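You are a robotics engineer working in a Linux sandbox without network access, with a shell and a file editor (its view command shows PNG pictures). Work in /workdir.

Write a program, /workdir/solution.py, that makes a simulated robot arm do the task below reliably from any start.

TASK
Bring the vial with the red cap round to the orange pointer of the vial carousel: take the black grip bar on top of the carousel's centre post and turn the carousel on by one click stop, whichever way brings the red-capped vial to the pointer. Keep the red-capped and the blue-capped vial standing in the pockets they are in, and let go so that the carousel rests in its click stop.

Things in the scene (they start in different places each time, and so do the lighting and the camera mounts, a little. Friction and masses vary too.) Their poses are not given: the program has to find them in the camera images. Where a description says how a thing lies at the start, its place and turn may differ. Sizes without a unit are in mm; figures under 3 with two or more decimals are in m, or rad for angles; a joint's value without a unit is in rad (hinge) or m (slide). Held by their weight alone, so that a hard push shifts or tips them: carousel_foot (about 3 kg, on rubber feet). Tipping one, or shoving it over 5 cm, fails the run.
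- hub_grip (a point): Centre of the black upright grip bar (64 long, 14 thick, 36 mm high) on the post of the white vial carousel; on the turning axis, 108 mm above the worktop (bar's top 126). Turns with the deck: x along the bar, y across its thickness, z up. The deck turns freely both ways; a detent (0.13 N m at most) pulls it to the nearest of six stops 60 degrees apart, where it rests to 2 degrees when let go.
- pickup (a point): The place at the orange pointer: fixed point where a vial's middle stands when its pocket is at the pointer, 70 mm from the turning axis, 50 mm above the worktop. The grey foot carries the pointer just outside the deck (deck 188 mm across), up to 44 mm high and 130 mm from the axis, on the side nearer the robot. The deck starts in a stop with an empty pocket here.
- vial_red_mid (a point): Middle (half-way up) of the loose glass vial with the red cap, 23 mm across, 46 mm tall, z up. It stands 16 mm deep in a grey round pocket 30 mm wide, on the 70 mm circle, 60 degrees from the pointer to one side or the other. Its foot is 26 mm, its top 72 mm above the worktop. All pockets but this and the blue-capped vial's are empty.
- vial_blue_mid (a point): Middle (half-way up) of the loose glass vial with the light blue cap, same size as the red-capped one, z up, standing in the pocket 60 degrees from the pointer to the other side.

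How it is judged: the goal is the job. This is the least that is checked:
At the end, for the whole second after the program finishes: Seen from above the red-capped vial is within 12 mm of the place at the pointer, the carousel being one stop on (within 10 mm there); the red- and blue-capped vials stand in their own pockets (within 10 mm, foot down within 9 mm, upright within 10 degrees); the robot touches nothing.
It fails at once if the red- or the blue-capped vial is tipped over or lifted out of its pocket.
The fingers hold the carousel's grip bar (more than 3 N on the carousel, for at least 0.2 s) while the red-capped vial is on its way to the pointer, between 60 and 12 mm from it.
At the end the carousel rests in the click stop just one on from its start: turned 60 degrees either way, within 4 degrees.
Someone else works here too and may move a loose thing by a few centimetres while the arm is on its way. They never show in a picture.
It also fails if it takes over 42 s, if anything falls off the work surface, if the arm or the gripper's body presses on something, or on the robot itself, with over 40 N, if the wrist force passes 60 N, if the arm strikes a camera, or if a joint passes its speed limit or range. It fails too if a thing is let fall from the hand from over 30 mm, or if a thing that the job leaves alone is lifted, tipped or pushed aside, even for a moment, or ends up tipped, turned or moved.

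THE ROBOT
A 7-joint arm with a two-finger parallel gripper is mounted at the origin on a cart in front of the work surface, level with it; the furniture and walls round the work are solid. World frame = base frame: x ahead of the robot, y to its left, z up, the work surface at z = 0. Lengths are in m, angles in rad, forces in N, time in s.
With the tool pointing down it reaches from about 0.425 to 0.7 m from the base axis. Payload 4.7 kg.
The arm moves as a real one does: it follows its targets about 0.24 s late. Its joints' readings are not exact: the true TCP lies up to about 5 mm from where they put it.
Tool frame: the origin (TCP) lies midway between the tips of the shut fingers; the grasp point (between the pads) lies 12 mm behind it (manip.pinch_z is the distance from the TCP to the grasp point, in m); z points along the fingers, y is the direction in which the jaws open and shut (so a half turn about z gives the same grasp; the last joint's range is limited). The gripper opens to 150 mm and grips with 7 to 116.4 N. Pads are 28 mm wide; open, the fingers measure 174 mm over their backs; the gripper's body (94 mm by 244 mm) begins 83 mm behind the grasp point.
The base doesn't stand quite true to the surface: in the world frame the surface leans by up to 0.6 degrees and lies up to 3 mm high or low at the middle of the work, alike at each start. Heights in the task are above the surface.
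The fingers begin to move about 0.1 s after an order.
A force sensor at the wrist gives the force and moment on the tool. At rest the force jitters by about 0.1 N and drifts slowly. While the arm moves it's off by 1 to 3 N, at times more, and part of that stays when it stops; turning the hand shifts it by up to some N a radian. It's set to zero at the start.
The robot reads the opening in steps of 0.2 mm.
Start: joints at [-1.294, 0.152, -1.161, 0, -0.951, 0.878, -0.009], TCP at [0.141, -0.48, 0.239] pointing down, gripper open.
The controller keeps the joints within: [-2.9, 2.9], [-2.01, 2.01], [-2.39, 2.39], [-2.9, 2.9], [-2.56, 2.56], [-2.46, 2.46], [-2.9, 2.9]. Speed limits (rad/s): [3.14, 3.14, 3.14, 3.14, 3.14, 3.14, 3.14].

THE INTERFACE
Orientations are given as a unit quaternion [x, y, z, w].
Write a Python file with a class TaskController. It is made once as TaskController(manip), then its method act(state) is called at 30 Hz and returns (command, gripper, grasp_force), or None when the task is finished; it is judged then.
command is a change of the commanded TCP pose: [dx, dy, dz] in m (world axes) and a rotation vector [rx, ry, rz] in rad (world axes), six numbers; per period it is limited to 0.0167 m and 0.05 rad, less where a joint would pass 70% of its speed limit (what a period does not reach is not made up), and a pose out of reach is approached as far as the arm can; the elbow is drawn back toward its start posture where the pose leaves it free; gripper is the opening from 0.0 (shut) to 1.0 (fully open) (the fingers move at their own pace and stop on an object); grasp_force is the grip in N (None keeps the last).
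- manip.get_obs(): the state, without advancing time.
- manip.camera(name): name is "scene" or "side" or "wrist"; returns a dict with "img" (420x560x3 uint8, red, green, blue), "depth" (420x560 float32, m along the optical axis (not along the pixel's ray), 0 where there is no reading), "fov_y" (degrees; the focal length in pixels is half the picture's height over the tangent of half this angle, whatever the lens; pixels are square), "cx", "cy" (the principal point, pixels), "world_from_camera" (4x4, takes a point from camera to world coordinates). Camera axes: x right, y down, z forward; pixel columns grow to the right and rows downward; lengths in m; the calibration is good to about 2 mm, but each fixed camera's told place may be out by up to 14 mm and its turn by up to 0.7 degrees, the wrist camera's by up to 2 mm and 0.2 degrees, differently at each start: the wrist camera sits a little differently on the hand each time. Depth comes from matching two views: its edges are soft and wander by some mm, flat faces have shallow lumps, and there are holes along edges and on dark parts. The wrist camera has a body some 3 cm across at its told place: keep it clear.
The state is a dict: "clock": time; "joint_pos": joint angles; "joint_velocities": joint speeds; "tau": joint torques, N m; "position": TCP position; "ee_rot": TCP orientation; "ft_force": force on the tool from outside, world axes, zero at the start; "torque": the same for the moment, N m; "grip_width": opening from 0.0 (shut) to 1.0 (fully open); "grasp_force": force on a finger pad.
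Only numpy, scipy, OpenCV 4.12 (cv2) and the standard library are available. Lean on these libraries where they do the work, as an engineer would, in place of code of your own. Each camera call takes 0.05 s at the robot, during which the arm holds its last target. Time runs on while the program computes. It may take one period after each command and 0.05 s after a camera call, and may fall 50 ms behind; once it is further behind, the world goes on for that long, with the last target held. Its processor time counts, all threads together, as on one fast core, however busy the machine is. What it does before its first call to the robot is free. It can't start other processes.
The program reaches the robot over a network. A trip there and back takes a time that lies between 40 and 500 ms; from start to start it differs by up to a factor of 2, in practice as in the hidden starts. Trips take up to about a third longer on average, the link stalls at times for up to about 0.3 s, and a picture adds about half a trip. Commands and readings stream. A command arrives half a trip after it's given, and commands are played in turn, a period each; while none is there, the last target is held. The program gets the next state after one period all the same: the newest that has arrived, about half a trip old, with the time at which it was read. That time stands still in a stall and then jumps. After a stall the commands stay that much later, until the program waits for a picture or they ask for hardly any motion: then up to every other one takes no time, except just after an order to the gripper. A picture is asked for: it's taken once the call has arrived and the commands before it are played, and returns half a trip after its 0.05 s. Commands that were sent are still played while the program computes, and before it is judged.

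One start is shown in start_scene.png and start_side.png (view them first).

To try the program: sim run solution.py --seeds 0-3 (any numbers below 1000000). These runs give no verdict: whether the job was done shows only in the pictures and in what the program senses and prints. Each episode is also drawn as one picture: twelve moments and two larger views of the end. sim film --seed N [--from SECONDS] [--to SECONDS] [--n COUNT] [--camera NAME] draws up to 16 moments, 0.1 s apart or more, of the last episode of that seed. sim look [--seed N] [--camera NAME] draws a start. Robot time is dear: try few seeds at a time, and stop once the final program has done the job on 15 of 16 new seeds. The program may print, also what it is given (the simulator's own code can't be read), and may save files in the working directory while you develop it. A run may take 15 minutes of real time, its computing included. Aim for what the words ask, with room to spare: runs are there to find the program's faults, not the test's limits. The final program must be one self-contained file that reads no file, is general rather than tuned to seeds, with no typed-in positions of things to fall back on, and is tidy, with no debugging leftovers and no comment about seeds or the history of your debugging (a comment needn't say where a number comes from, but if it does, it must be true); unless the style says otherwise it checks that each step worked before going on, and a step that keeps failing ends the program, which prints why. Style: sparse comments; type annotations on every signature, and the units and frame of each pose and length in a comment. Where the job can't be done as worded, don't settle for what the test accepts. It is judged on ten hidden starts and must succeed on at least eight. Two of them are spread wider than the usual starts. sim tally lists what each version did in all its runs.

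View /workdir/start_scene.png

View /workdir/start_side.png

```bash
cd /workdir; ls -la; sim --help; sim run --help; sim look --help; sim film --help; python3 -c "import numpy, scipy, cv2; print(numpy.__version__, scipy.__version__, cv2.__version__)"; nproc
```

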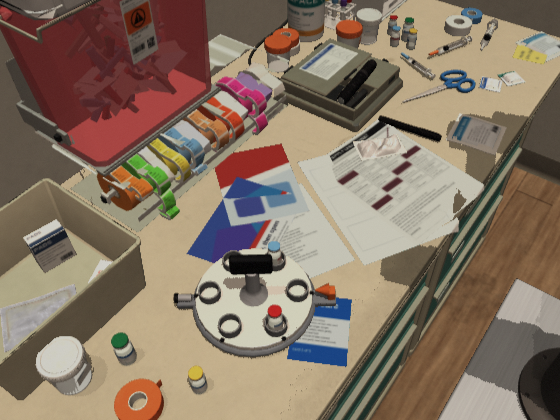

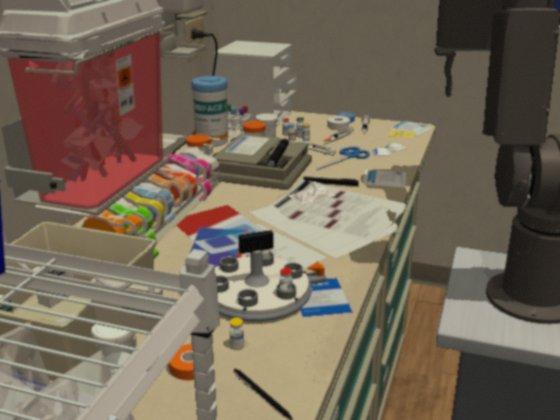

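```text
total 696
drwxr-xr-x  3 agent agent   4096 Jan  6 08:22 .
drwxr-xr-x 23 root  root    4096 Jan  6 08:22 ..
drwxr-xr-x  2 agent agent   4096 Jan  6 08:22 pics
-rw-r--r--  1 agent agent 373793 Jan  1  1970 start_scene.png
-rw-r--r--  1 agent agent 323453 Jan  1  1970 start_side.png
usage: sim [-h] {run,look,film,tally} ...

positional arguments:
  {run,look,film,tally}

options:
  -h, --help            show this help message and exit
usage: sim run [-h] [--seeds SEEDS] [--film] program

positional arguments:
  program

options:
  -h, --help     show this help message and exit
  --seeds SEEDS
  --film
usage: sim look [-h] [--seed SEED] [--camera CAMERA]

options:
  -h, --help       show this help message and exit
  --seed SEED
  --camera CAMERA
usage: sim film [-h] [--seed SEED] [--from START] [--to STOP] [--n N]
                [--camera CAMERA]

options:
  -h, --help       show this help message and exit
  --seed SEED
  --from START
  --to STOP
  --n N
  --camera CAMERA
2.3.5 1.16.1 4.12.0
4
```

```bash
cd /workdir; for s in 1 2 3; do sim look --seed $s; done; sim look --seed 1 --camera wrist; ls pics; sim tally
```

```text
picture: /workdir/pics/look_1.png
picture: /workdir/pics/look_2.png
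picture: /workdir/pics/look_3.png
picture: /workdir/pics/look_4.png
look_1.png
look_2.png
look_3.png
look_4.png
no runs yet
```

View /workdir/pics/look_1.png

View /workdir/pics/look_2.png

View /workdir/pics/look_3.png

View /workdir/pics/look_4.png

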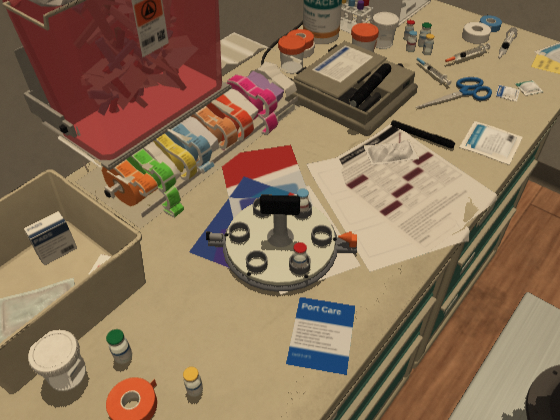

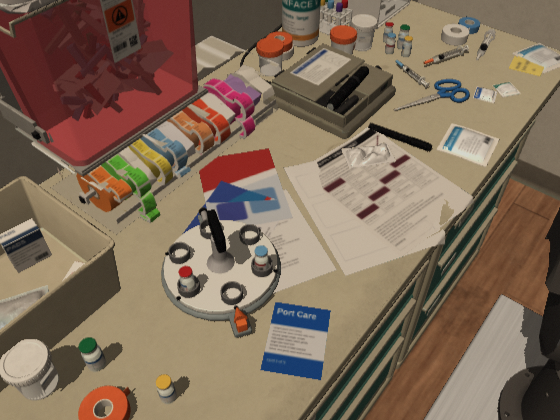

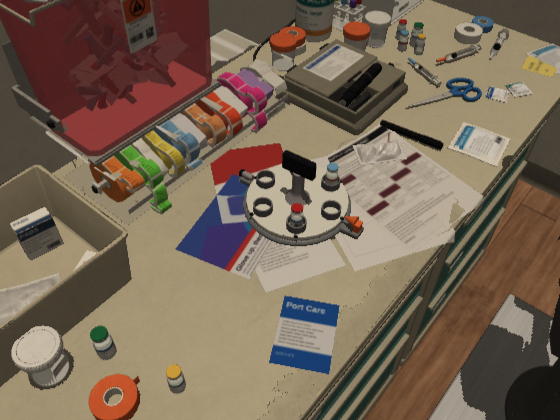

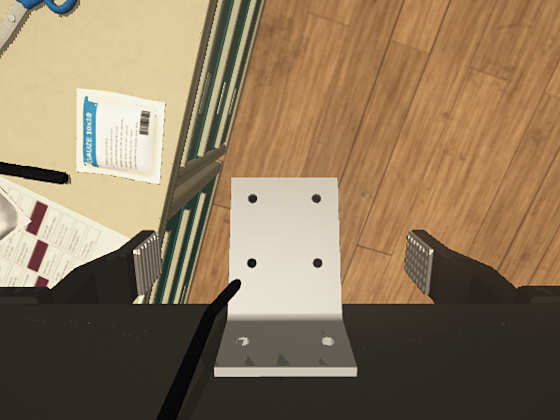

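```bash
cd /workdir; mkdir -p dev; cat > dev/probe0.py <<'E'
import numpy as np, pickle, time
class TaskController:
    def __init__(s, manip):
        s.m=manip
        print([a for a in dir(manip) if not a.startswith('_')], manip.pinch_z)
    def act(s, st):
        print(st)
        d={n:s.m.camera(n) for n in ("scene","side","wrist")}
        d['state']=st
        for n in ("scene","side","wrist"):
            print(n,{k:v for k,v in d[n].items() if k not in('img','depth')})
        print(s.m.get_obs()['clock'])
        pickle.dump(d,open('/workdir/dev/p0_%d.pkl'%(time.time()*1000),'wb'))
        return None
E
sim run dev/probe0.py --seeds 0-3; ls dev pics
```

```text
seed 0: ran (1.68 s)
  peaks (forces smoothed over 0.04 s; joint_speed as a share of its limit): {'wrist_N': 4.06, 'joint_speed': 0.02}
  printed:
    ['MotionError', 'camera', 'get_obs', 'pinch_z'] 0.0115
    {'clock': 0.0, 'joint_pos': array([-1.28883989,  0.15908078, -1.17159329,  0.00445042, -0.95634612,
            0.87458032, -0.00927632]), 'joint_velocities': array([-0.00155922, -0.01120476,  0.02587898,  0.00078505,  0.0093473 ,
            0.04187048,  0.00021936]), 'tau': array([-2.86442557e-01, -2.86151996e+01,  2.28058754e+01, -9.55191830e-01,
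            2.70310548e+00,  7.64762582e-02,  1.06830763e-02]), 'position': array([ 0.14409146, -0.47376076,  0.22948041]), 'ee_rot': array([ 0.59654718,  0.80251276,  0.00776418, -0.00666637]), 'ft_force': array([0., 0., 0.]), 'torque': array([-0.00232771, -0.00150565, -0.00350125]), 'grasp_force': 0.0, 'grip_width': 1.0000533475593492}
    scene {'fov_y': 41.473054938874185, 'cx': 284.54713531502824, 'cy': 205.80531868782393, 'world_from_camera': array([[-0.81656766, -0.40752832,  0.40882505,  0.10839132],
           [-0.57668338,  0.60728199, -0.5464841 ,  0.46510197],
           [-0.02556434, -0.68200386, -0.73090164,  0.74648686],
           [ 0.        ,  0.        ,  0.        ,  1.        ]])}
    side {'fov_y': 34.305762644843675, 'cx': 271.6098595877531, 'cy': 209.67003979677145, 'world_from_camera': array([[-0.94458643, -0.11364631,  0.30796264,  0.06980588],
           [-0.32773862,  0.37949576, -0.86519961,  1.1514882 ],
           [-0.01854377, -0.91818706, -0.39571283,  0.63072911],
           [ 0.        ,  0.        ,  0.        ,  1.        ]])}
    wrist {'fov_y': 62.36425604928696, 'cx': 281.8051937125271, 'cy': 207.10825755998502, 'world_from_camera': array([[-0.9575329 , -0.27949942, -0.07078721,  0.16861336],
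           [-0.2883004 ,  0.92500564,  0.24748222, -0.55008922],
           [-0.00369257,  0.25738035, -0.96630312,  0.43115433],
           [ 0.        ,  0.        ,  0.        ,  1.        ]])}
    0.3583
seed 1: ran (1.82 s)
  peaks (forces smoothed over 0.04 s; joint_speed as a share of its limit): {'wrist_N': 4.06, 'joint_speed': 0.02}
  printed:
    ['MotionError', 'camera', 'get_obs', 'pinch_z'] 0.0115
    {'clock': 0.0, 'joint_pos': array([-1.28883833,  0.15908221, -1.17159546,  0.00444887, -0.95634568,
            0.87458445, -0.0092794 ]), 'joint_velocities': array([-0.00142209, -0.01085648,  0.0276682 ,  0.00159634,  0.00946502,
            0.04115864,  0.00048804]), 'tau': array([-2.84904730e-01, -2.86037567e+01,  2.28113764e+01, -9.41570352e-01,
            2.71329866e+00,  8.08711288e-02,  1.05039114e-02]), 'position': array([ 0.14409096, -0.47375873,  0.22947882]), 'ee_rot': array([ 0.59654546,  0.802514  ,  0.00776578, -0.00666972]), 'ft_force': array([0., 0., 0.]), 'torque': array([ 0.00345506, -0.00790503,  0.00233878]), 'grasp_force': 0.0, 'grip_width': 1.0000533475593492}
    scene {'fov_y': 41.473054938874185, 'cx': 284.54713531502824, 'cy': 205.80531868782393, 'world_from_camera': array([[-0.77578795, -0.45161718,  0.4406756 ,  0.12807373],
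           [-0.63082845,  0.57108721, -0.52527599,  0.48581655],
           [-0.01444054, -0.68549348, -0.72793554,  0.74166645],
           [ 0.        ,  0.        ,  0.        ,  1.        ]])}
    side {'fov_y': 34.305762644843675, 'cx': 271.6098595877531, 'cy': 209.67003979677145, 'world_from_camera': array([[-0.95110811, -0.11487318,  0.28670109,  0.08736233],
           [-0.30856456,  0.39387345, -0.86582424,  1.15568301],
           [-0.01346396, -0.91195825, -0.41006203,  0.65506864],
           [ 0.        ,  0.        ,  0.        ,  1.        ]])}
    wrist {'fov_y': 62.36425604928696, 'cx': 281.8051937125271, 'cy': 207.10825755998502, 'world_from_camera': array([[-0.95751975, -0.27964096, -0.07040494,  0.16864383],
           [-0.28834449,  0.92537147,  0.24605913, -0.55012444],
           [-0.00365749,  0.25590736, -0.96669439,  0.43188215],
           [ 0.        ,  0.        ,  0.        ,  1.        ]])}
    0.475
seed 2: ran (1.85 s)
  peaks (forces smoothed over 0.04 s; joint_speed as a share of its limit): {'wrist_N': 4.06, 'joint_speed': 0.02}
  printed:
    ['MotionError', 'camera', 'get_obs', 'pinch_z'] 0.0115
    {'clock': 0.0, 'joint_pos': array([-1.28883624,  0.15908226, -1.17159446,  0.00445027, -0.95634737,
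            0.8745857 , -0.00927836]), 'joint_velocities': array([-3.68214336e-05, -1.04823085e-02,  2.72176644e-02,  1.01364035e-04,
            9.34925343e-03,  4.06801276e-02,  1.98149167e-04]), 'tau': array([-2.86648991e-01, -2.86142600e+01,  2.27942741e+01, -9.55316645e-01,
            2.70624038e+00,  7.72528707e-02, -1.69421592e-03]), 'position': array([ 0.14409232, -0.47375744,  0.2294791 ]), 'ee_rot': array([ 0.59654488,  0.80251442,  0.00776692, -0.00667011]), 'ft_force': array([0., 0., 0.]), 'torque': array([ 0.00087015,  0.00453961, -0.00247244]), 'grasp_force': 0.0, 'grip_width': 1.0000533475593492}
    scene {'fov_y': 41.473054938874185, 'cx': 284.54713531502824, 'cy': 205.80531868782393, 'world_from_camera': array([[-0.78759584, -0.44585754,  0.42532793,  0.10115644],
           [-0.61610396,  0.58147741, -0.53131904,  0.47124872],
           [-0.01042598, -0.68051089, -0.73266379,  0.7470642 ],
           [ 0.        ,  0.        ,  0.        ,  1.        ]])}
    side {'fov_y': 34.305762644843675, 'cx': 271.6098595877531, 'cy': 209.67003979677145, 'world_from_camera': array([[-0.94304661, -0.10122099,  0.31688706,  0.09469014],
           [-0.33046998,  0.39419879, -0.85755286,  1.15555378],
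           [-0.03811415, -0.91343397, -0.40519833,  0.65164592],
           [ 0.        ,  0.        ,  0.        ,  1.        ]])}
    wrist {'fov_y': 62.36425604928696, 'cx': 281.8051937125271, 'cy': 207.10825755998502, 'world_from_camera': array([[-0.95752048, -0.27957018, -0.07067569,  0.16862272],
           [-0.28834177,  0.92511027,  0.24704255, -0.55005053],
           [-0.00368292,  0.25692705, -0.96642378,  0.43142557],
           [ 0.        ,  0.        ,  0.        ,  1.        ]])}
    0.5
seed 3: ran (1.72 s)
  peaks (forces smoothed over 0.04 s; joint_speed as a share of its limit): {'wrist_N': 4.06, 'joint_speed': 0.02}
  printed:
    ['MotionError', 'camera', 'get_obs', 'pinch_z'] 0.0115
    {'clock': 0.0, 'joint_pos': array([-1.28883775,  0.15908198, -1.17159602,  0.0044501 , -0.95634358,
            0.87458363, -0.00927787]), 'joint_velocities': array([-5.26341691e-04, -1.02972219e-02,  2.64705867e-02,  3.19714111e-04,
            8.89490638e-03,  3.98761825e-02,  7.58524349e-05]), 'tau': array([-2.75031477e-01, -2.86093735e+01,  2.28002483e+01, -9.65766893e-01,
            2.70594289e+00,  8.38946099e-02,  1.28920910e-02]), 'position': array([ 0.14409205, -0.47375948,  0.22947884]), 'ee_rot': array([ 0.59654572,  0.80251382,  0.00776547, -0.00666833]), 'ft_force': array([0., 0., 0.]), 'torque': array([-0.0022995 , -0.00319671, -0.00488833]), 'grasp_force': 0.0, 'grip_width': 1.0000533475593492}
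    scene {'fov_y': 41.473054938874185, 'cx': 284.54713531502824, 'cy': 205.80531868782393, 'world_from_camera': array([[-0.77148726, -0.46836471,  0.43062967,  0.11326221],
           [-0.63618149,  0.55831934, -0.5324966 ,  0.48473863],
           [ 0.00897374, -0.68477296, -0.72870122,  0.75201255],
           [ 0.        ,  0.        ,  0.        ,  1.        ]])}
    side {'fov_y': 34.305762644843675, 'cx': 271.6098595877531, 'cy': 209.67003979677145, 'world_from_camera': array([[-0.93436945, -0.15803193,  0.31934251,  0.06904868],
           [-0.35588437,  0.37035803, -0.85801005,  1.15666629],
           [ 0.01732192, -0.91534739, -0.40229232,  0.64947455],
           [ 0.        ,  0.        ,  0.        ,  1.        ]])}
    wrist {'fov_y': 62.36425604928696, 'cx': 281.8051937125271, 'cy': 207.10825755998502, 'world_from_camera': array([[-0.9575206 , -0.27950591, -0.07092782,  0.16860365],
           [-0.28834104,  0.92486387,  0.24796423, -0.54996779],
           [-0.00370889,  0.25788226, -0.96616923,  0.43108649],
           [ 0.        ,  0.        ,  0.        ,  1.        ]])}
    0.3833
4 run
dev:
p0_1799223948464.pkl
p0_1799223948832.pkl
p0_1799223949495.pkl
p0_1799223950638.pkl
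probe0.py

pics:
look_1.png
look_2.png
look_3.png
look_4.png
```

```bash
cd /workdir; cat > dev/viz.py <<'E'
import numpy as np, cv2, pickle, glob
def cloud(c):
    d=c['depth'];h,w=d.shape;f=h/2/np.tan(np.radians(c['fov_y'])/2)
    u,v=np.meshgrid(np.arange(w),np.arange(h))
    P=np.stack([(u-c['cx'])/f*d,(v-c['cy'])/f*d,d],-1)
    T=c['world_from_camera'];return P@T[:3,:3].T+T[:3,3]
def zimg(c,lo=-0.02,hi=0.15):
    P=cloud(c);z=np.clip((P[...,2]-lo)/(hi-lo),0,1)
    im=cv2.applyColorMap((z*255).astype(np.uint8),cv2.COLORMAP_TURBO);im[c['depth']==0]=0;return im
def top(c,x0=.2,x1=1.0,y0=-.45,y1=.45,r=0.0015):
    P=cloud(c);m=c['depth']>0;p=P[m];col=c['img'][m][:,::-1];o=np.argsort(p[:,2]);p=p[o];col=col[o]
    H=int((x1-x0)/r);W=int((y1-y0)/r);im=np.zeros((H,W,3),np.uint8);zz=np.zeros((H,W),np.uint8)
    i=((x1-p[:,0])/r).astype(int);j=((y1-p[:,1])/r).astype(int);k=(i>=0)&(i<H)&(j>=0)&(j<W)
    im[i[k],j[k]]=col[k];zz[i[k],j[k]]=np.clip((p[k,2]+.02)/.32*255,1,255)
    z=cv2.applyColorMap(zz,cv2.COLORMAP_TURBO);z[zz==0]=0
    return np.hstack([im,z])
E
cd dev; python3 -c "
from viz import *
fs=sorted(glob.glob('p0_*.pkl'))
rows=[]
for f in fs[:2]:
    d=pickle.load(open(f,'rb'))
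    rows.append(np.hstack([d['scene']['img'][...,::-1],zimg(d['scene']),zimg(d['side'])]))
cv2.imwrite('a.png',np.vstack(rows))
cv2.imwrite('b.png',np.vstack([top(d['scene']),top(d['side'])]))
"
```

View /workdir/dev/a.png

View /workdir/dev/b.png

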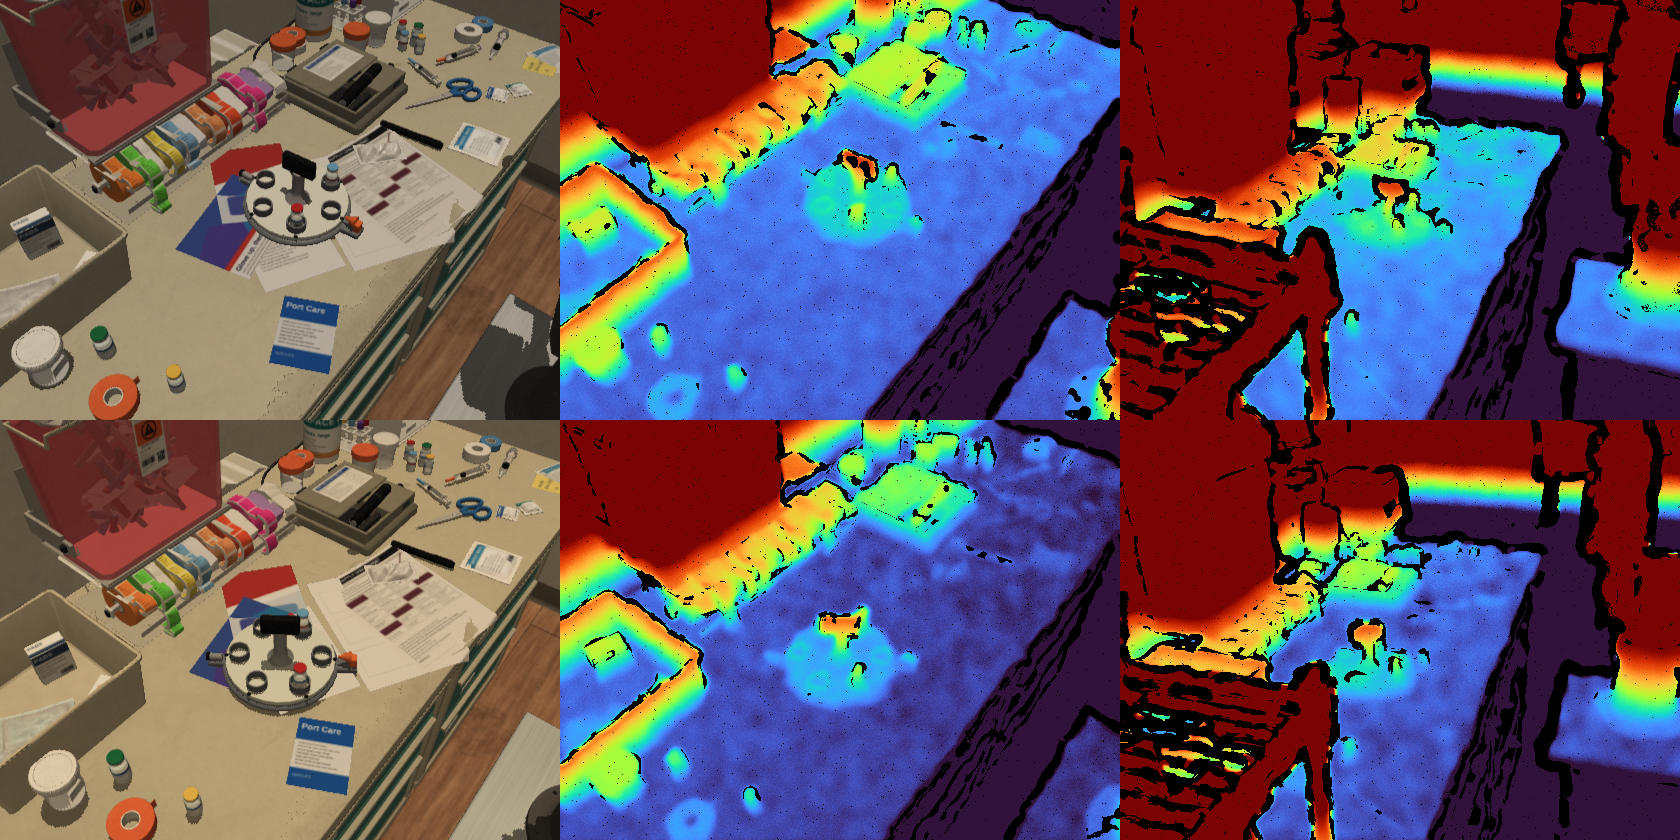

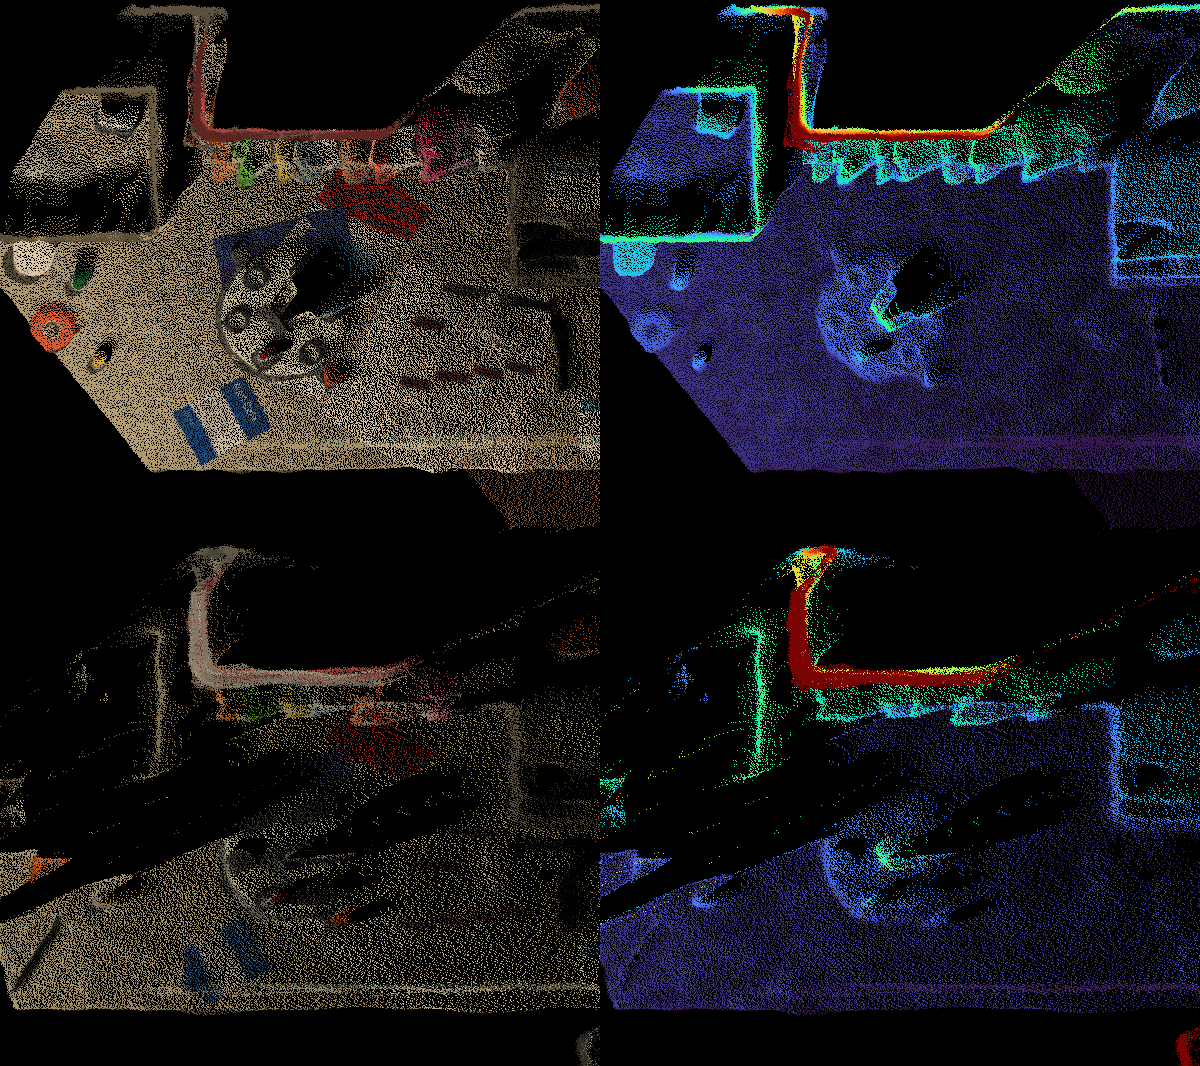

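```bash
cd /workdir/dev; cat > coarse.py <<'E'
import numpy as np, cv2
def cloud(c):
    d=c['depth'];h,w=d.shape;f=h/2/np.tan(np.radians(c['fov_y'])/2)
    u,v=np.meshgrid(np.arange(w),np.arange(h))
    P=np.stack([(u-c['cx'])/f*d,(v-c['cy'])/f*d,d],-1)
    T=c['world_from_camera'];return P@T[:3,:3].T+T[:3,3]
def coarse(c):
    P=cloud(c)[c['depth']>0]
    P=P[(P[:,0]>.25)&(P[:,0]<.9)&(abs(P[:,1])<.5)]
    q=P[abs(P[:,2])<.03][::10]
    A=np.c_[q[:,:2],np.ones(len(q))];k=np.array([0,0,np.median(q[:,2])])
    for t in (.012,.008,.005,.004):
        m=abs(A@k-q[:,2])<t;k=np.linalg.lstsq(A[m],q[m,2],rcond=None)[0]
    h=P[:,2]-P[:,:2]@k[:2]-k[2]
    r=.005;ij=((P[:,:2]-[.25,-.5])/r).astype(int)
    def occ(m):
        g=np.zeros((131,201),np.float32);g[ij[m,0],ij[m,1]]=1;return g
    a=np.arange(-30,31)*r;R=np.hypot(*np.meshgrid(a,a))
    def fr(g,lo,hi):
        K=((R>=lo)&(R<hi)).astype(np.float32);return cv2.filter2D(g,-1,K/K.sum(),borderType=cv2.BORDER_CONSTANT)
    deck=occ((h>.015)&(h<.045));tab=occ(abs(h)<.01);bar=occ((h>.085)&(h<.14))
    s=fr(deck,0,.094)-fr(tab,0,.09)-fr(deck,.105,.135)-fr(bar,.06,.12)
    s[fr(bar,0,.04)<.03]=-1
    i,j=np.unravel_index(s.argmax(),s.shape)
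    s2=s.copy();s2[max(i-15,0):i+15,max(j-15,0):j+15]=-1
    return np.array([.25+(i+.5)*r,-.5+(j+.5)*r]),s.max(),s2.max(),k
E
python3 -c "
from viz import *
from coarse import coarse
import time
for f in sorted(glob.glob('p0_*.pkl')):
    d=pickle.load(open(f,'rb'))
    t=time.time()
    print(coarse(d['scene']),time.time()-t);print('   ',coarse(d['side']))
w=d['wrist'];D=w['depth']
im=cv2.applyColorMap(np.clip(D/.5*255,0,255).astype(np.uint8),cv2.COLORMAP_TURBO);im[D==0]=0
cv2.imwrite('a.png',np.hstack([w['img'][...,::-1],im]))
print(D[220,280],D[340,280],D[380,450],D[260,420])
from scipy.spatial.transform import Rotation as R
st=d['state'];T=np.eye(4);T[:3,:3]=R.from_quat(st['ee_rot']).as_matrix();T[:3,3]=st['position']
print(np.linalg.inv(T)@w['world_from_camera'])
"
```

View /workdir/dev/a.png

```text
(array([ 0.5375, -0.0725]), np.float32(0.702613), np.float32(-0.0588209), array([ 0.01467512, -0.00806263, -0.00443133])) 0.35965704917907715
    (array([ 0.5325, -0.0775]), np.float32(0.69275546), np.float32(0.03555377), array([ 0.02601961, -0.01554777,  0.00204169]))
(array([0.5275, 0.0225]), np.float32(0.68381566), np.float32(-0.061597243), array([ 0.01572678,  0.00432032, -0.01566803])) 0.13170671463012695
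    (array([0.5125, 0.0175]), np.float32(0.60926545), np.float32(0.0087206075), array([ 0.01133164, -0.00567642, -0.00726781]))
(array([0.5325, 0.1025]), np.float32(0.78334177), np.float32(-0.07714702), array([ 0.01433955,  0.00831563, -0.02040864])) 0.19692206382751465
    (array([0.5475, 0.1075]), np.float32(0.43933216), np.float32(0.009582706), array([ 0.022219  ,  0.00352744, -0.02082948]))
(array([ 0.4825, -0.0475]), np.float32(0.7497372), np.float32(-0.07085769), array([ 0.00500989,  0.00675243, -0.00510208])) 0.12323498725891113
    (array([ 0.4925, -0.0425]), np.float32(0.62623304), np.float32(0.05835792), array([ 0.00212749,  0.00331612, -0.02342743]))
0.08617575 0.074315324 0.06761325 0.1920441
[[-1.47729190e-04  9.71255174e-01  2.38040678e-01 -7.61151229e-02]
 [-9.99999654e-01  5.13885933e-05 -8.30280679e-04  2.39730669e-03]
 [-8.18646982e-04 -2.38040718e-01  9.71254831e-01 -2.03225166e-01]
 [ 0.00000000e+00  0.00000000e+00  0.00000000e+00  1.00000000e+00]]
```

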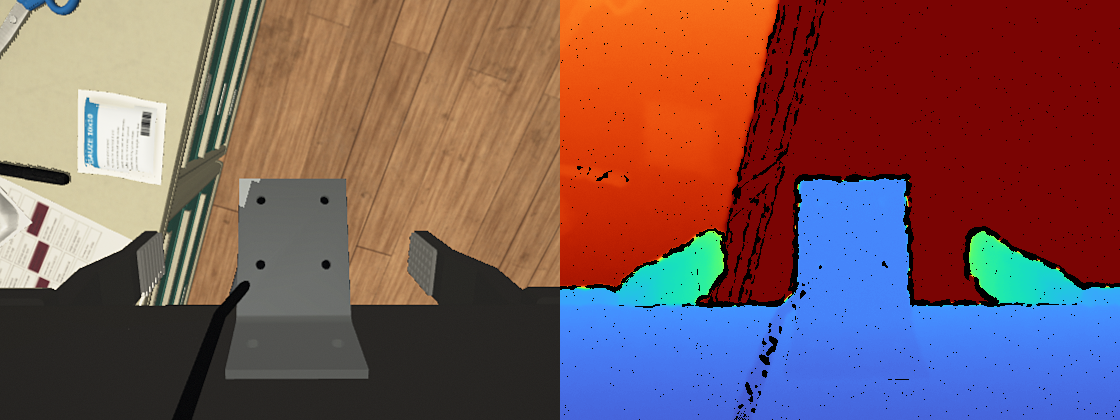

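```bash
cd /workdir/dev; (cat coarse.py; cat <<'E'
import pickle,time
from scipy.spatial.transform import Rotation as Rot
def down(yaw,tilt=0):
    return Rot.from_euler('z',yaw)*Rot.from_euler('x',np.pi)*Rot.from_euler('y',tilt)
class TaskController:
    def __init__(s,m):
        s.m=m;s.g=s.run();s.log=[];s.pics=[];s.grip=1.0
    def act(s,st):
        s.st=st
        try: c=next(s.g)
        except StopIteration:
            pickle.dump((s.log,s.pics),open('/workdir/dev/p1_%d.pkl'%(time.time()*1000),'wb'));return None
        s.log.append((st,s.p.copy(),s.R.as_quat(),s.grip))
        return c,s.grip,20.
    def step(s,p,R):
        c=np.r_[p-s.p,(R*s.R.inv()).as_rotvec()];s.p=p;s.R=R;return c
    def move(s,p,R,T):
        p0,R0=s.p,s.R;rv=(R*R0.inv()).as_rotvec();n=int(T*30)
        cyl=lambda p:np.array([np.hypot(*p[:2]),np.arctan2(p[1],p[0]),p[2]])
        a,b=cyl(p0),cyl(p)
        for i in range(1,n+1):
            t=i/n;u=t*t*(3-2*t);q=a+(b-a)*u
            yield s.step(np.array([q[0]*np.cos(q[1]),q[0]*np.sin(q[1]),q[2]]),Rot.from_rotvec(rv*u)*R0)
    def wait(s,T):
        for i in range(int(T*30)): yield np.zeros(6)
    def snap(s,n='wrist'):
        c=s.m.camera(n);c['state']=s.m.get_obs();c['name']=n;s.pics.append(c)
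        print(n,c['state']['clock'],np.round(c['state']['position']-s.p,4),np.round((Rot.from_quat(c['state']['ee_rot'])*s.R.inv()).as_rotvec(),4),np.round(c['state']['joint_pos'],2),np.round(c['state']['ft_force'],1))
        return c
    def run(s):
        s.p=s.st['position'].copy();s.R=Rot.from_quat(s.st['ee_rot'])
        yield from s.wait(1)
        c,sc,_,_=coarse(s.snap('scene'));print(c,sc)
        az=np.arctan2(c[1],c[0]);o=np.array([np.cos(az),np.sin(az)])
        s.grip=.4
        yield from s.move(np.r_[c-.11*o,.26],down(az+np.pi),3.)
        yield from s.wait(1.5);s.snap();s.snap('scene')
        yield from s.move(np.r_[c-.02*o,.24],down(az+np.pi,.22),1.5)
        yield from s.wait(1.5);s.snap()
        yield from s.move(np.r_[c-.09*o,.17],down(az+np.pi),1.5)
        yield from s.wait(1.5);s.snap()
        yield from s.move(np.r_[c,.17],down(az+np.pi),1.5)
        yield from s.wait(1.5);s.snap();s.snap('scene');s.snap('side')
        yield from s.move(np.r_[c,.17],down(az+np.pi+1.8),2.5)
        yield from s.wait(1.5);s.snap()
        yield from s.move(np.r_[c,.17],down(az+np.pi),2.5)
        yield from s.move(np.r_[c,.17],down(az+np.pi-1.8),2.5)
        yield from s.wait(1.5);s.snap();s.snap('scene')
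E
) > probe1.py; cd ..; sim run dev/probe1.py --seeds 2-3; ls dev pics
```

```text
seed 2: ran (28.49 s, 0.08 s of it while the program computed)
  peaks (forces smoothed over 0.04 s; joint_speed as a share of its limit): {'wrist_N': 4.06, 'joint_speed': 0.35}
  printed:
    scene 1.15 [ 0.0003 -0.0008  0.0009] [-0.0031 -0.0009  0.0001] [-1.29  0.16 -1.17  0.   -0.96  0.87 -0.01] [ 0.3 -1.1  3.6]
    [0.5325 0.1025] 0.7662748
    wrist 5.925 [-0.0031 -0.0059  0.009 ] [-0.0006 -0.0204 -0.0065] [ 0.17 -0.05 -1.29 -0.   -1.04  0.85 -0.01] [ 0.1 -0.3  3. ]
    scene 6.1167 [-0.0031 -0.0059  0.009 ] [-0.0006 -0.0204 -0.0065] [ 0.17 -0.05 -1.29 -0.   -1.04  0.85 -0.01] [ 0.3 -0.3  2.8]
    wrist 9.3167 [-0.0026 -0.0059  0.0094] [-0.0017 -0.0218 -0.0054] [ 0.18  0.43 -0.82 -0.01 -0.92  1.17 -0.01] [ 0.2 -0.3  2.6]
    wrist 12.5167 [-0.0032 -0.006   0.009 ] [-0.0006 -0.0204 -0.0067] [ 0.17 -0.01 -1.47 -0.   -0.97  0.7  -0.01] [ 0.4 -0.3  2.8]
    wrist 15.7167 [-0.0029 -0.0059  0.0092] [-0.0005 -0.0207 -0.0065] [ 0.18  0.23 -1.21 -0.   -0.88  0.79 -0.01] [ 0.3 -0.2  2.8]
    scene 15.8917 [-0.0029 -0.0059  0.0092] [-0.0005 -0.0207 -0.0065] [ 0.18  0.23 -1.21 -0.   -0.88  0.79 -0.01] [ 0.1 -0.1  2.8]
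    side 16.075 [-0.0033 -0.0059  0.0091] [-0.0007 -0.0197 -0.0065] [ 0.18  0.23 -1.21 -0.   -0.88  0.79 -0.01] [0.1 0.1 2.8]
    wrist 20.275 [-0.0034 -0.006   0.009 ] [ 0.0199  0.0048 -0.0065] [ 0.15  0.25 -1.19  0.02 -0.89  0.81 -1.83] [-0.2 -0.2  2.6]
    wrist 26.975 [-0.0031 -0.0063  0.009 ] [-0.0203  0.0051 -0.0068] [ 0.19  0.26 -1.18 -0.02 -0.89  0.82  1.8 ] [ 0.1 -1.   2.6]
    scene 27.15 [-0.0031 -0.0063  0.009 ] [-0.0203  0.0052 -0.0068] [ 0.19  0.26 -1.18 -0.02 -0.89  0.82  1.8 ] [ 0.3 -0.9  2.5]
seed 3: ran (28.06 s, 0.12 s of it while the program computed)
  peaks (forces smoothed over 0.04 s; joint_speed as a share of its limit): {'wrist_N': 4.06, 'joint_speed': 0.35}
  printed:
    scene 1.1167 [ 0.0003 -0.0009  0.001 ] [-0.0034 -0.001   0.0002] [-1.29  0.16 -1.17  0.   -0.96  0.87 -0.01] [ 0.8 -0.7  2.6]
    [ 0.5375 -0.0725] 0.69387937
    wrist 5.8417 [-0.0031 -0.006   0.009 ] [-0.0071 -0.0192 -0.0065] [-0.16 -0.05 -1.28 -0.   -1.03  0.85 -0.02] [-0.  -0.8  2.4]
    scene 5.9833 [-0.0031 -0.006   0.009 ] [-0.0071 -0.0192 -0.0065] [-0.16 -0.05 -1.28 -0.   -1.03  0.85 -0.02] [-0.1 -0.4  2.7]
    wrist 9.125 [-0.0026 -0.006   0.0094] [-0.0086 -0.0201 -0.0054] [-0.15  0.43 -0.82 -0.01 -0.92  1.18 -0.01] [ 0.  -0.6  2.2]
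    wrist 12.2833 [-0.0032 -0.006   0.009 ] [-0.0071 -0.0192 -0.0067] [-0.15 -0.01 -1.46 -0.   -0.96  0.71 -0.01] [ 0.1 -0.7  2.3]
    wrist 15.45 [-0.0029 -0.0059  0.0092] [-0.007  -0.0195 -0.0065] [-0.15  0.24 -1.21 -0.   -0.88  0.8  -0.01] [-0.2 -0.4  2.4]
    scene 15.5833 [-0.0029 -0.0059  0.0092] [-0.007  -0.0195 -0.0065] [-0.15  0.24 -1.21 -0.   -0.88  0.8  -0.01] [-0.1 -0.2  2.4]
    side 15.725 [-0.0029 -0.0059  0.0092] [-0.0071 -0.0195 -0.0065] [-0.15  0.24 -1.21 -0.   -0.88  0.8  -0.01] [-0.2 -0.5  2.2]
    wrist 19.875 [-0.0033 -0.006   0.009 ] [ 0.0204 -0.0021 -0.0065] [-0.17  0.26 -1.18  0.02 -0.89  0.82 -1.83] [ 0.3 -0.7  2.4]
    wrist 26.5333 [-0.0032 -0.0062  0.009 ] [-0.0175  0.0113 -0.0068] [-0.14  0.27 -1.17 -0.02 -0.89  0.82  1.8 ] [ 0.8 -0.4  2.4]
    scene 26.6667 [-0.0032 -0.0062  0.009 ] [-0.0175  0.0114 -0.0068] [-0.14  0.27 -1.17 -0.02 -0.89  0.82  1.8 ] [ 0.6 -0.8  2.4]
seed 2 drawn, picture: /workdir/pics/film_6_2.png
seed 3 drawn, picture: /workdir/pics/film_6_3.png
2 run
dev:
a.png
b.png
coarse.py
p0_1799223948464.pkl
p0_1799223948832.pkl
p0_1799223949495.pkl
p0_1799223950638.pkl
p1_1799224096564.pkl
p1_1799224098537.pkl
probe0.py
probe1.py
viz.py

pics:
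film_6_2.png
film_6_3.png
look_1.png
look_2.png
look_3.png
look_4.png
```

```bash
cd /workdir/dev; python3 -c "
from viz import *
fs=sorted(glob.glob('p1_*.pkl'))
log,pics=pickle.load(open(fs[0],'rb'))
w=[p for p in pics if p['name']=='wrist']
ims=[np.vstack([p['img'][...,::-1],zimg(p)]) for p in w]
cv2.imwrite('a.png',np.hstack(ims[:3]));cv2.imwrite('b.png',np.hstack(ims[3:]))
np.set_printoptions(precision=4,suppress=True,linewidth=200)
for st,p,q,g in log[:230:5]: print(round(st['clock'],3),st['position'],p,st['ft_force'].round(1),st['torque'].round(2),round(st['grip_width'],3))
import matplotlib
"
```

View /workdir/dev/a.png

View /workdir/dev/b.png

View /workdir/pics/film_6_2.png

```text
0.0 [ 0.1441 -0.4738  0.2295] [ 0.1441 -0.4738  0.2295] [0. 0. 0.] [-0. -0. -0.] 1.0
0.142 [ 0.1442 -0.4741  0.2295] [ 0.1441 -0.4738  0.2295] [-0.4 -0.4 -0. ] [-0.02 -0.01 -0.01] 1.0
0.3 [ 0.1443 -0.4741  0.2297] [ 0.1441 -0.4738  0.2295] [0.2 0.2 0.2] [ 0.   -0.03  0.  ] 1.0
0.475 [ 0.1443 -0.4744  0.2302] [ 0.1441 -0.4738  0.2295] [ 0.4 -1.5  2.2] [-0.07 -0.05 -0.  ] 1.0
0.633 [ 0.1444 -0.4745  0.2303] [ 0.1441 -0.4738  0.2295] [ 0.4 -0.8  3.1] [-0.06 -0.05 -0.01] 1.0
0.8 [ 0.1444 -0.4747  0.2305] [ 0.1441 -0.4738  0.2295] [ 0.5 -0.7  2.7] [-0.09 -0.05  0.  ] 1.0
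0.975 [ 0.1444 -0.4747  0.2305] [ 0.1443 -0.4737  0.2295] [ 0.7 -0.8  3.1] [-0.09 -0.06  0.01] 1.0
1.35 [ 0.1444 -0.4744  0.2301] [ 0.1507 -0.4709  0.2299] [ 0.4 -0.4  1.9] [-0.05 -0.05  0.  ] 1.0
1.517 [ 0.1446 -0.4744  0.2302] [ 0.1653 -0.464   0.2307] [-0.1 -0.8  1.9] [-0.07 -0.02 -0.01] 0.817
1.692 [ 0.1483 -0.4732  0.2334] [ 0.1866 -0.453   0.232 ] [ 0.7 -0.3  2.8] [-0.08 -0.01  0.01] 0.562
1.85 [ 0.1613 -0.4691  0.2379] [ 0.2128 -0.4375  0.2337] [ 1.8 -1.5  3. ] [ 0.03 -0.28  0.  ] 0.409
2.025 [ 0.1869 -0.4595  0.2429] [ 0.2422 -0.4173  0.2356] [-1.1 -0.3  3.3] [-0.03 -0.    0.01] 0.401
2.192 [ 0.2142 -0.4453  0.2477] [ 0.2731 -0.3922  0.2378] [-0.1 -0.6  2. ] [-0.06 -0.02  0.01] 0.401
2.358 [ 0.2432 -0.4242  0.2498] [ 0.3037 -0.3627  0.2402] [0.7 0.  2.1] [-0.05 -0.02  0.01] 0.401
2.517 [ 0.2724 -0.4005  0.2519] [ 0.3324 -0.3293  0.2427] [-1.  -1.2  2.8] [-0.04 -0.02  0.01] 0.401
2.692 [ 0.3044 -0.3695  0.2545] [ 0.3581 -0.293   0.2452] [ 1.6 -0.9  1.1] [-0.04 -0.03  0.01] 0.401
2.85 [ 0.3316 -0.3377  0.2569] [ 0.3798 -0.2551  0.2478] [ 1.6 -1.2  2.5] [-0.03 -0.03  0.01] 0.401
3.025 [ 0.3586 -0.2995  0.2596] [ 0.3972 -0.2168  0.2502] [ 0.1 -1.6  2.8] [-0.02 -0.03  0.  ] 0.401
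3.192 [ 0.3803 -0.2613  0.2621] [ 0.41   -0.1798  0.2525] [-0.7 -0.7  1.6] [-0.03 -0.03  0.  ] 0.401
3.358 [ 0.3979 -0.2224  0.2646] [ 0.4188 -0.1455  0.2546] [ 0.1 -2.2  1.5] [-0.02 -0.02 -0.  ] 0.401
3.517 [ 0.4108 -0.1855  0.2668] [ 0.4242 -0.1152  0.2565] [-0.2  0.1  3. ] [-0.02 -0.02  0.  ] 0.401
3.692 [ 0.4206 -0.1472  0.2691] [ 0.427  -0.0903  0.258 ] [1.2 0.6 3.1] [ 0.05 -0.03 -0.  ] 0.401
3.858 [ 0.4248 -0.1172  0.2709] [ 0.4282 -0.0717  0.2591] [-0.1  0.6  1.8] [-0.   -0.    0.01] 0.401
4.017 [ 0.4255 -0.0932  0.2723] [ 0.4285 -0.0607  0.2598] [ 1.2 -1.   2.6] [ 0.01 -0.02 -0.  ] 0.401
4.192 [ 0.4256 -0.0763  0.2712] [ 0.4285 -0.0578  0.26  ] [0.7 0.4 1.7] [ 0. -0. -0.] 0.401
4.35 [ 0.4254 -0.0681  0.27  ] [ 0.4285 -0.0578  0.26  ] [-0.2 -0.7  2. ] [ 0. -0. -0.] 0.401
4.525 [ 0.4253 -0.0651  0.2694] [ 0.4285 -0.0578  0.26  ] [-0.1 -0.6  2.8] [-0.03 -0.    0.01] 0.401
4.692 [ 0.4253 -0.0643  0.2691] [ 0.4285 -0.0578  0.26  ] [ 0.1 -0.4  2.7] [-0.04  0.    0.  ] 0.401
4.858 [ 0.4253 -0.064   0.2691] [ 0.4285 -0.0578  0.26  ] [-0.  -0.5  2.6] [-0.04  0.    0.01] 0.401
5.025 [ 0.4253 -0.0639  0.269 ] [ 0.4285 -0.0578  0.26  ] [ 0.  -0.6  2.4] [-0.04  0.01  0.  ] 0.401
5.183 [ 0.4253 -0.0638  0.269 ] [ 0.4285 -0.0578  0.26  ] [-0.  -0.5  2.4] [-0.04  0.01  0.  ] 0.401
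5.358 [ 0.4253 -0.0638  0.269 ] [ 0.4285 -0.0578  0.26  ] [-0.  -0.6  2.5] [-0.03 -0.    0.01] 0.401
5.525 [ 0.4254 -0.0638  0.269 ] [ 0.4285 -0.0578  0.26  ] [ 0.2 -0.7  2.4] [-0.04  0.01  0.  ] 0.401
5.683 [ 0.4254 -0.0638  0.269 ] [ 0.4286 -0.0578  0.26  ] [-0.1 -0.6  2.4] [-0.03  0.    0.01] 0.401
6.15 [ 0.4254 -0.0638  0.269 ] [ 0.4328 -0.0584  0.259 ] [-0.  -0.5  2.3] [-0.03  0.01  0.  ] 0.401
6.308 [ 0.4256 -0.0638  0.2687] [ 0.4419 -0.0596  0.257 ] [-0.6 -0.2  4. ] [-0.03  0.02  0.01] 0.401
6.483 [ 0.4287 -0.064   0.2659] [ 0.4543 -0.0613  0.2542] [-0.6 -0.4  3. ] [-0.01  0.01 -0.  ] 0.401
6.65 [ 0.4396 -0.0652  0.265 ] [ 0.4686 -0.0632  0.251 ] [0.2 1.1 2.1] [ 0.04 -0.06 -0.  ] 0.401
6.808 [ 0.4519 -0.0673  0.2624] [ 0.4834 -0.0652  0.2477] [-0.2 -0.2  2.5] [-0.04 -0.04 -0.  ] 0.401
6.983 [ 0.4691 -0.0696  0.259 ] [ 0.4972 -0.0671  0.2446] [-0.1  0.1  2.2] [-0.04 -0.12  0.  ] 0.401
7.15 [ 0.4836 -0.0716  0.2555] [ 0.5084 -0.0686  0.2421] [ 1.1 -0.3  1.2] [-0.06 -0.22  0.01] 0.401
7.308 [ 0.4963 -0.0733  0.2523] [ 0.5157 -0.0696  0.2404] [-0.1 -1.2  2. ] [-0.07 -0.3  -0.  ] 0.401
7.483 [ 0.5075 -0.0748  0.2492] [ 0.5177 -0.0698  0.24  ] [ 1.2 -0.4  2.3] [-0.09 -0.39 -0.  ] 0.401
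7.65 [ 0.512  -0.0754  0.2488] [ 0.5177 -0.0698  0.24  ] [ 0.  -0.9  2.6] [-0.09 -0.37  0.01] 0.401
7.817 [ 0.514  -0.0757  0.2489] [ 0.5177 -0.0698  0.24  ] [ 0.1 -0.8  2.7] [-0.09 -0.38  0.01] 0.401
7.983 [ 0.5145 -0.0758  0.2491] [ 0.5177 -0.0698  0.24  ] [-0.2 -0.6  2.4] [-0.08 -0.37  0.01] 0.401
Traceback (most recent call last):
  File "<string>", line 10, in <module>
    import matplotlib
ModuleNotFoundError: No module named 'matplotlib'
```

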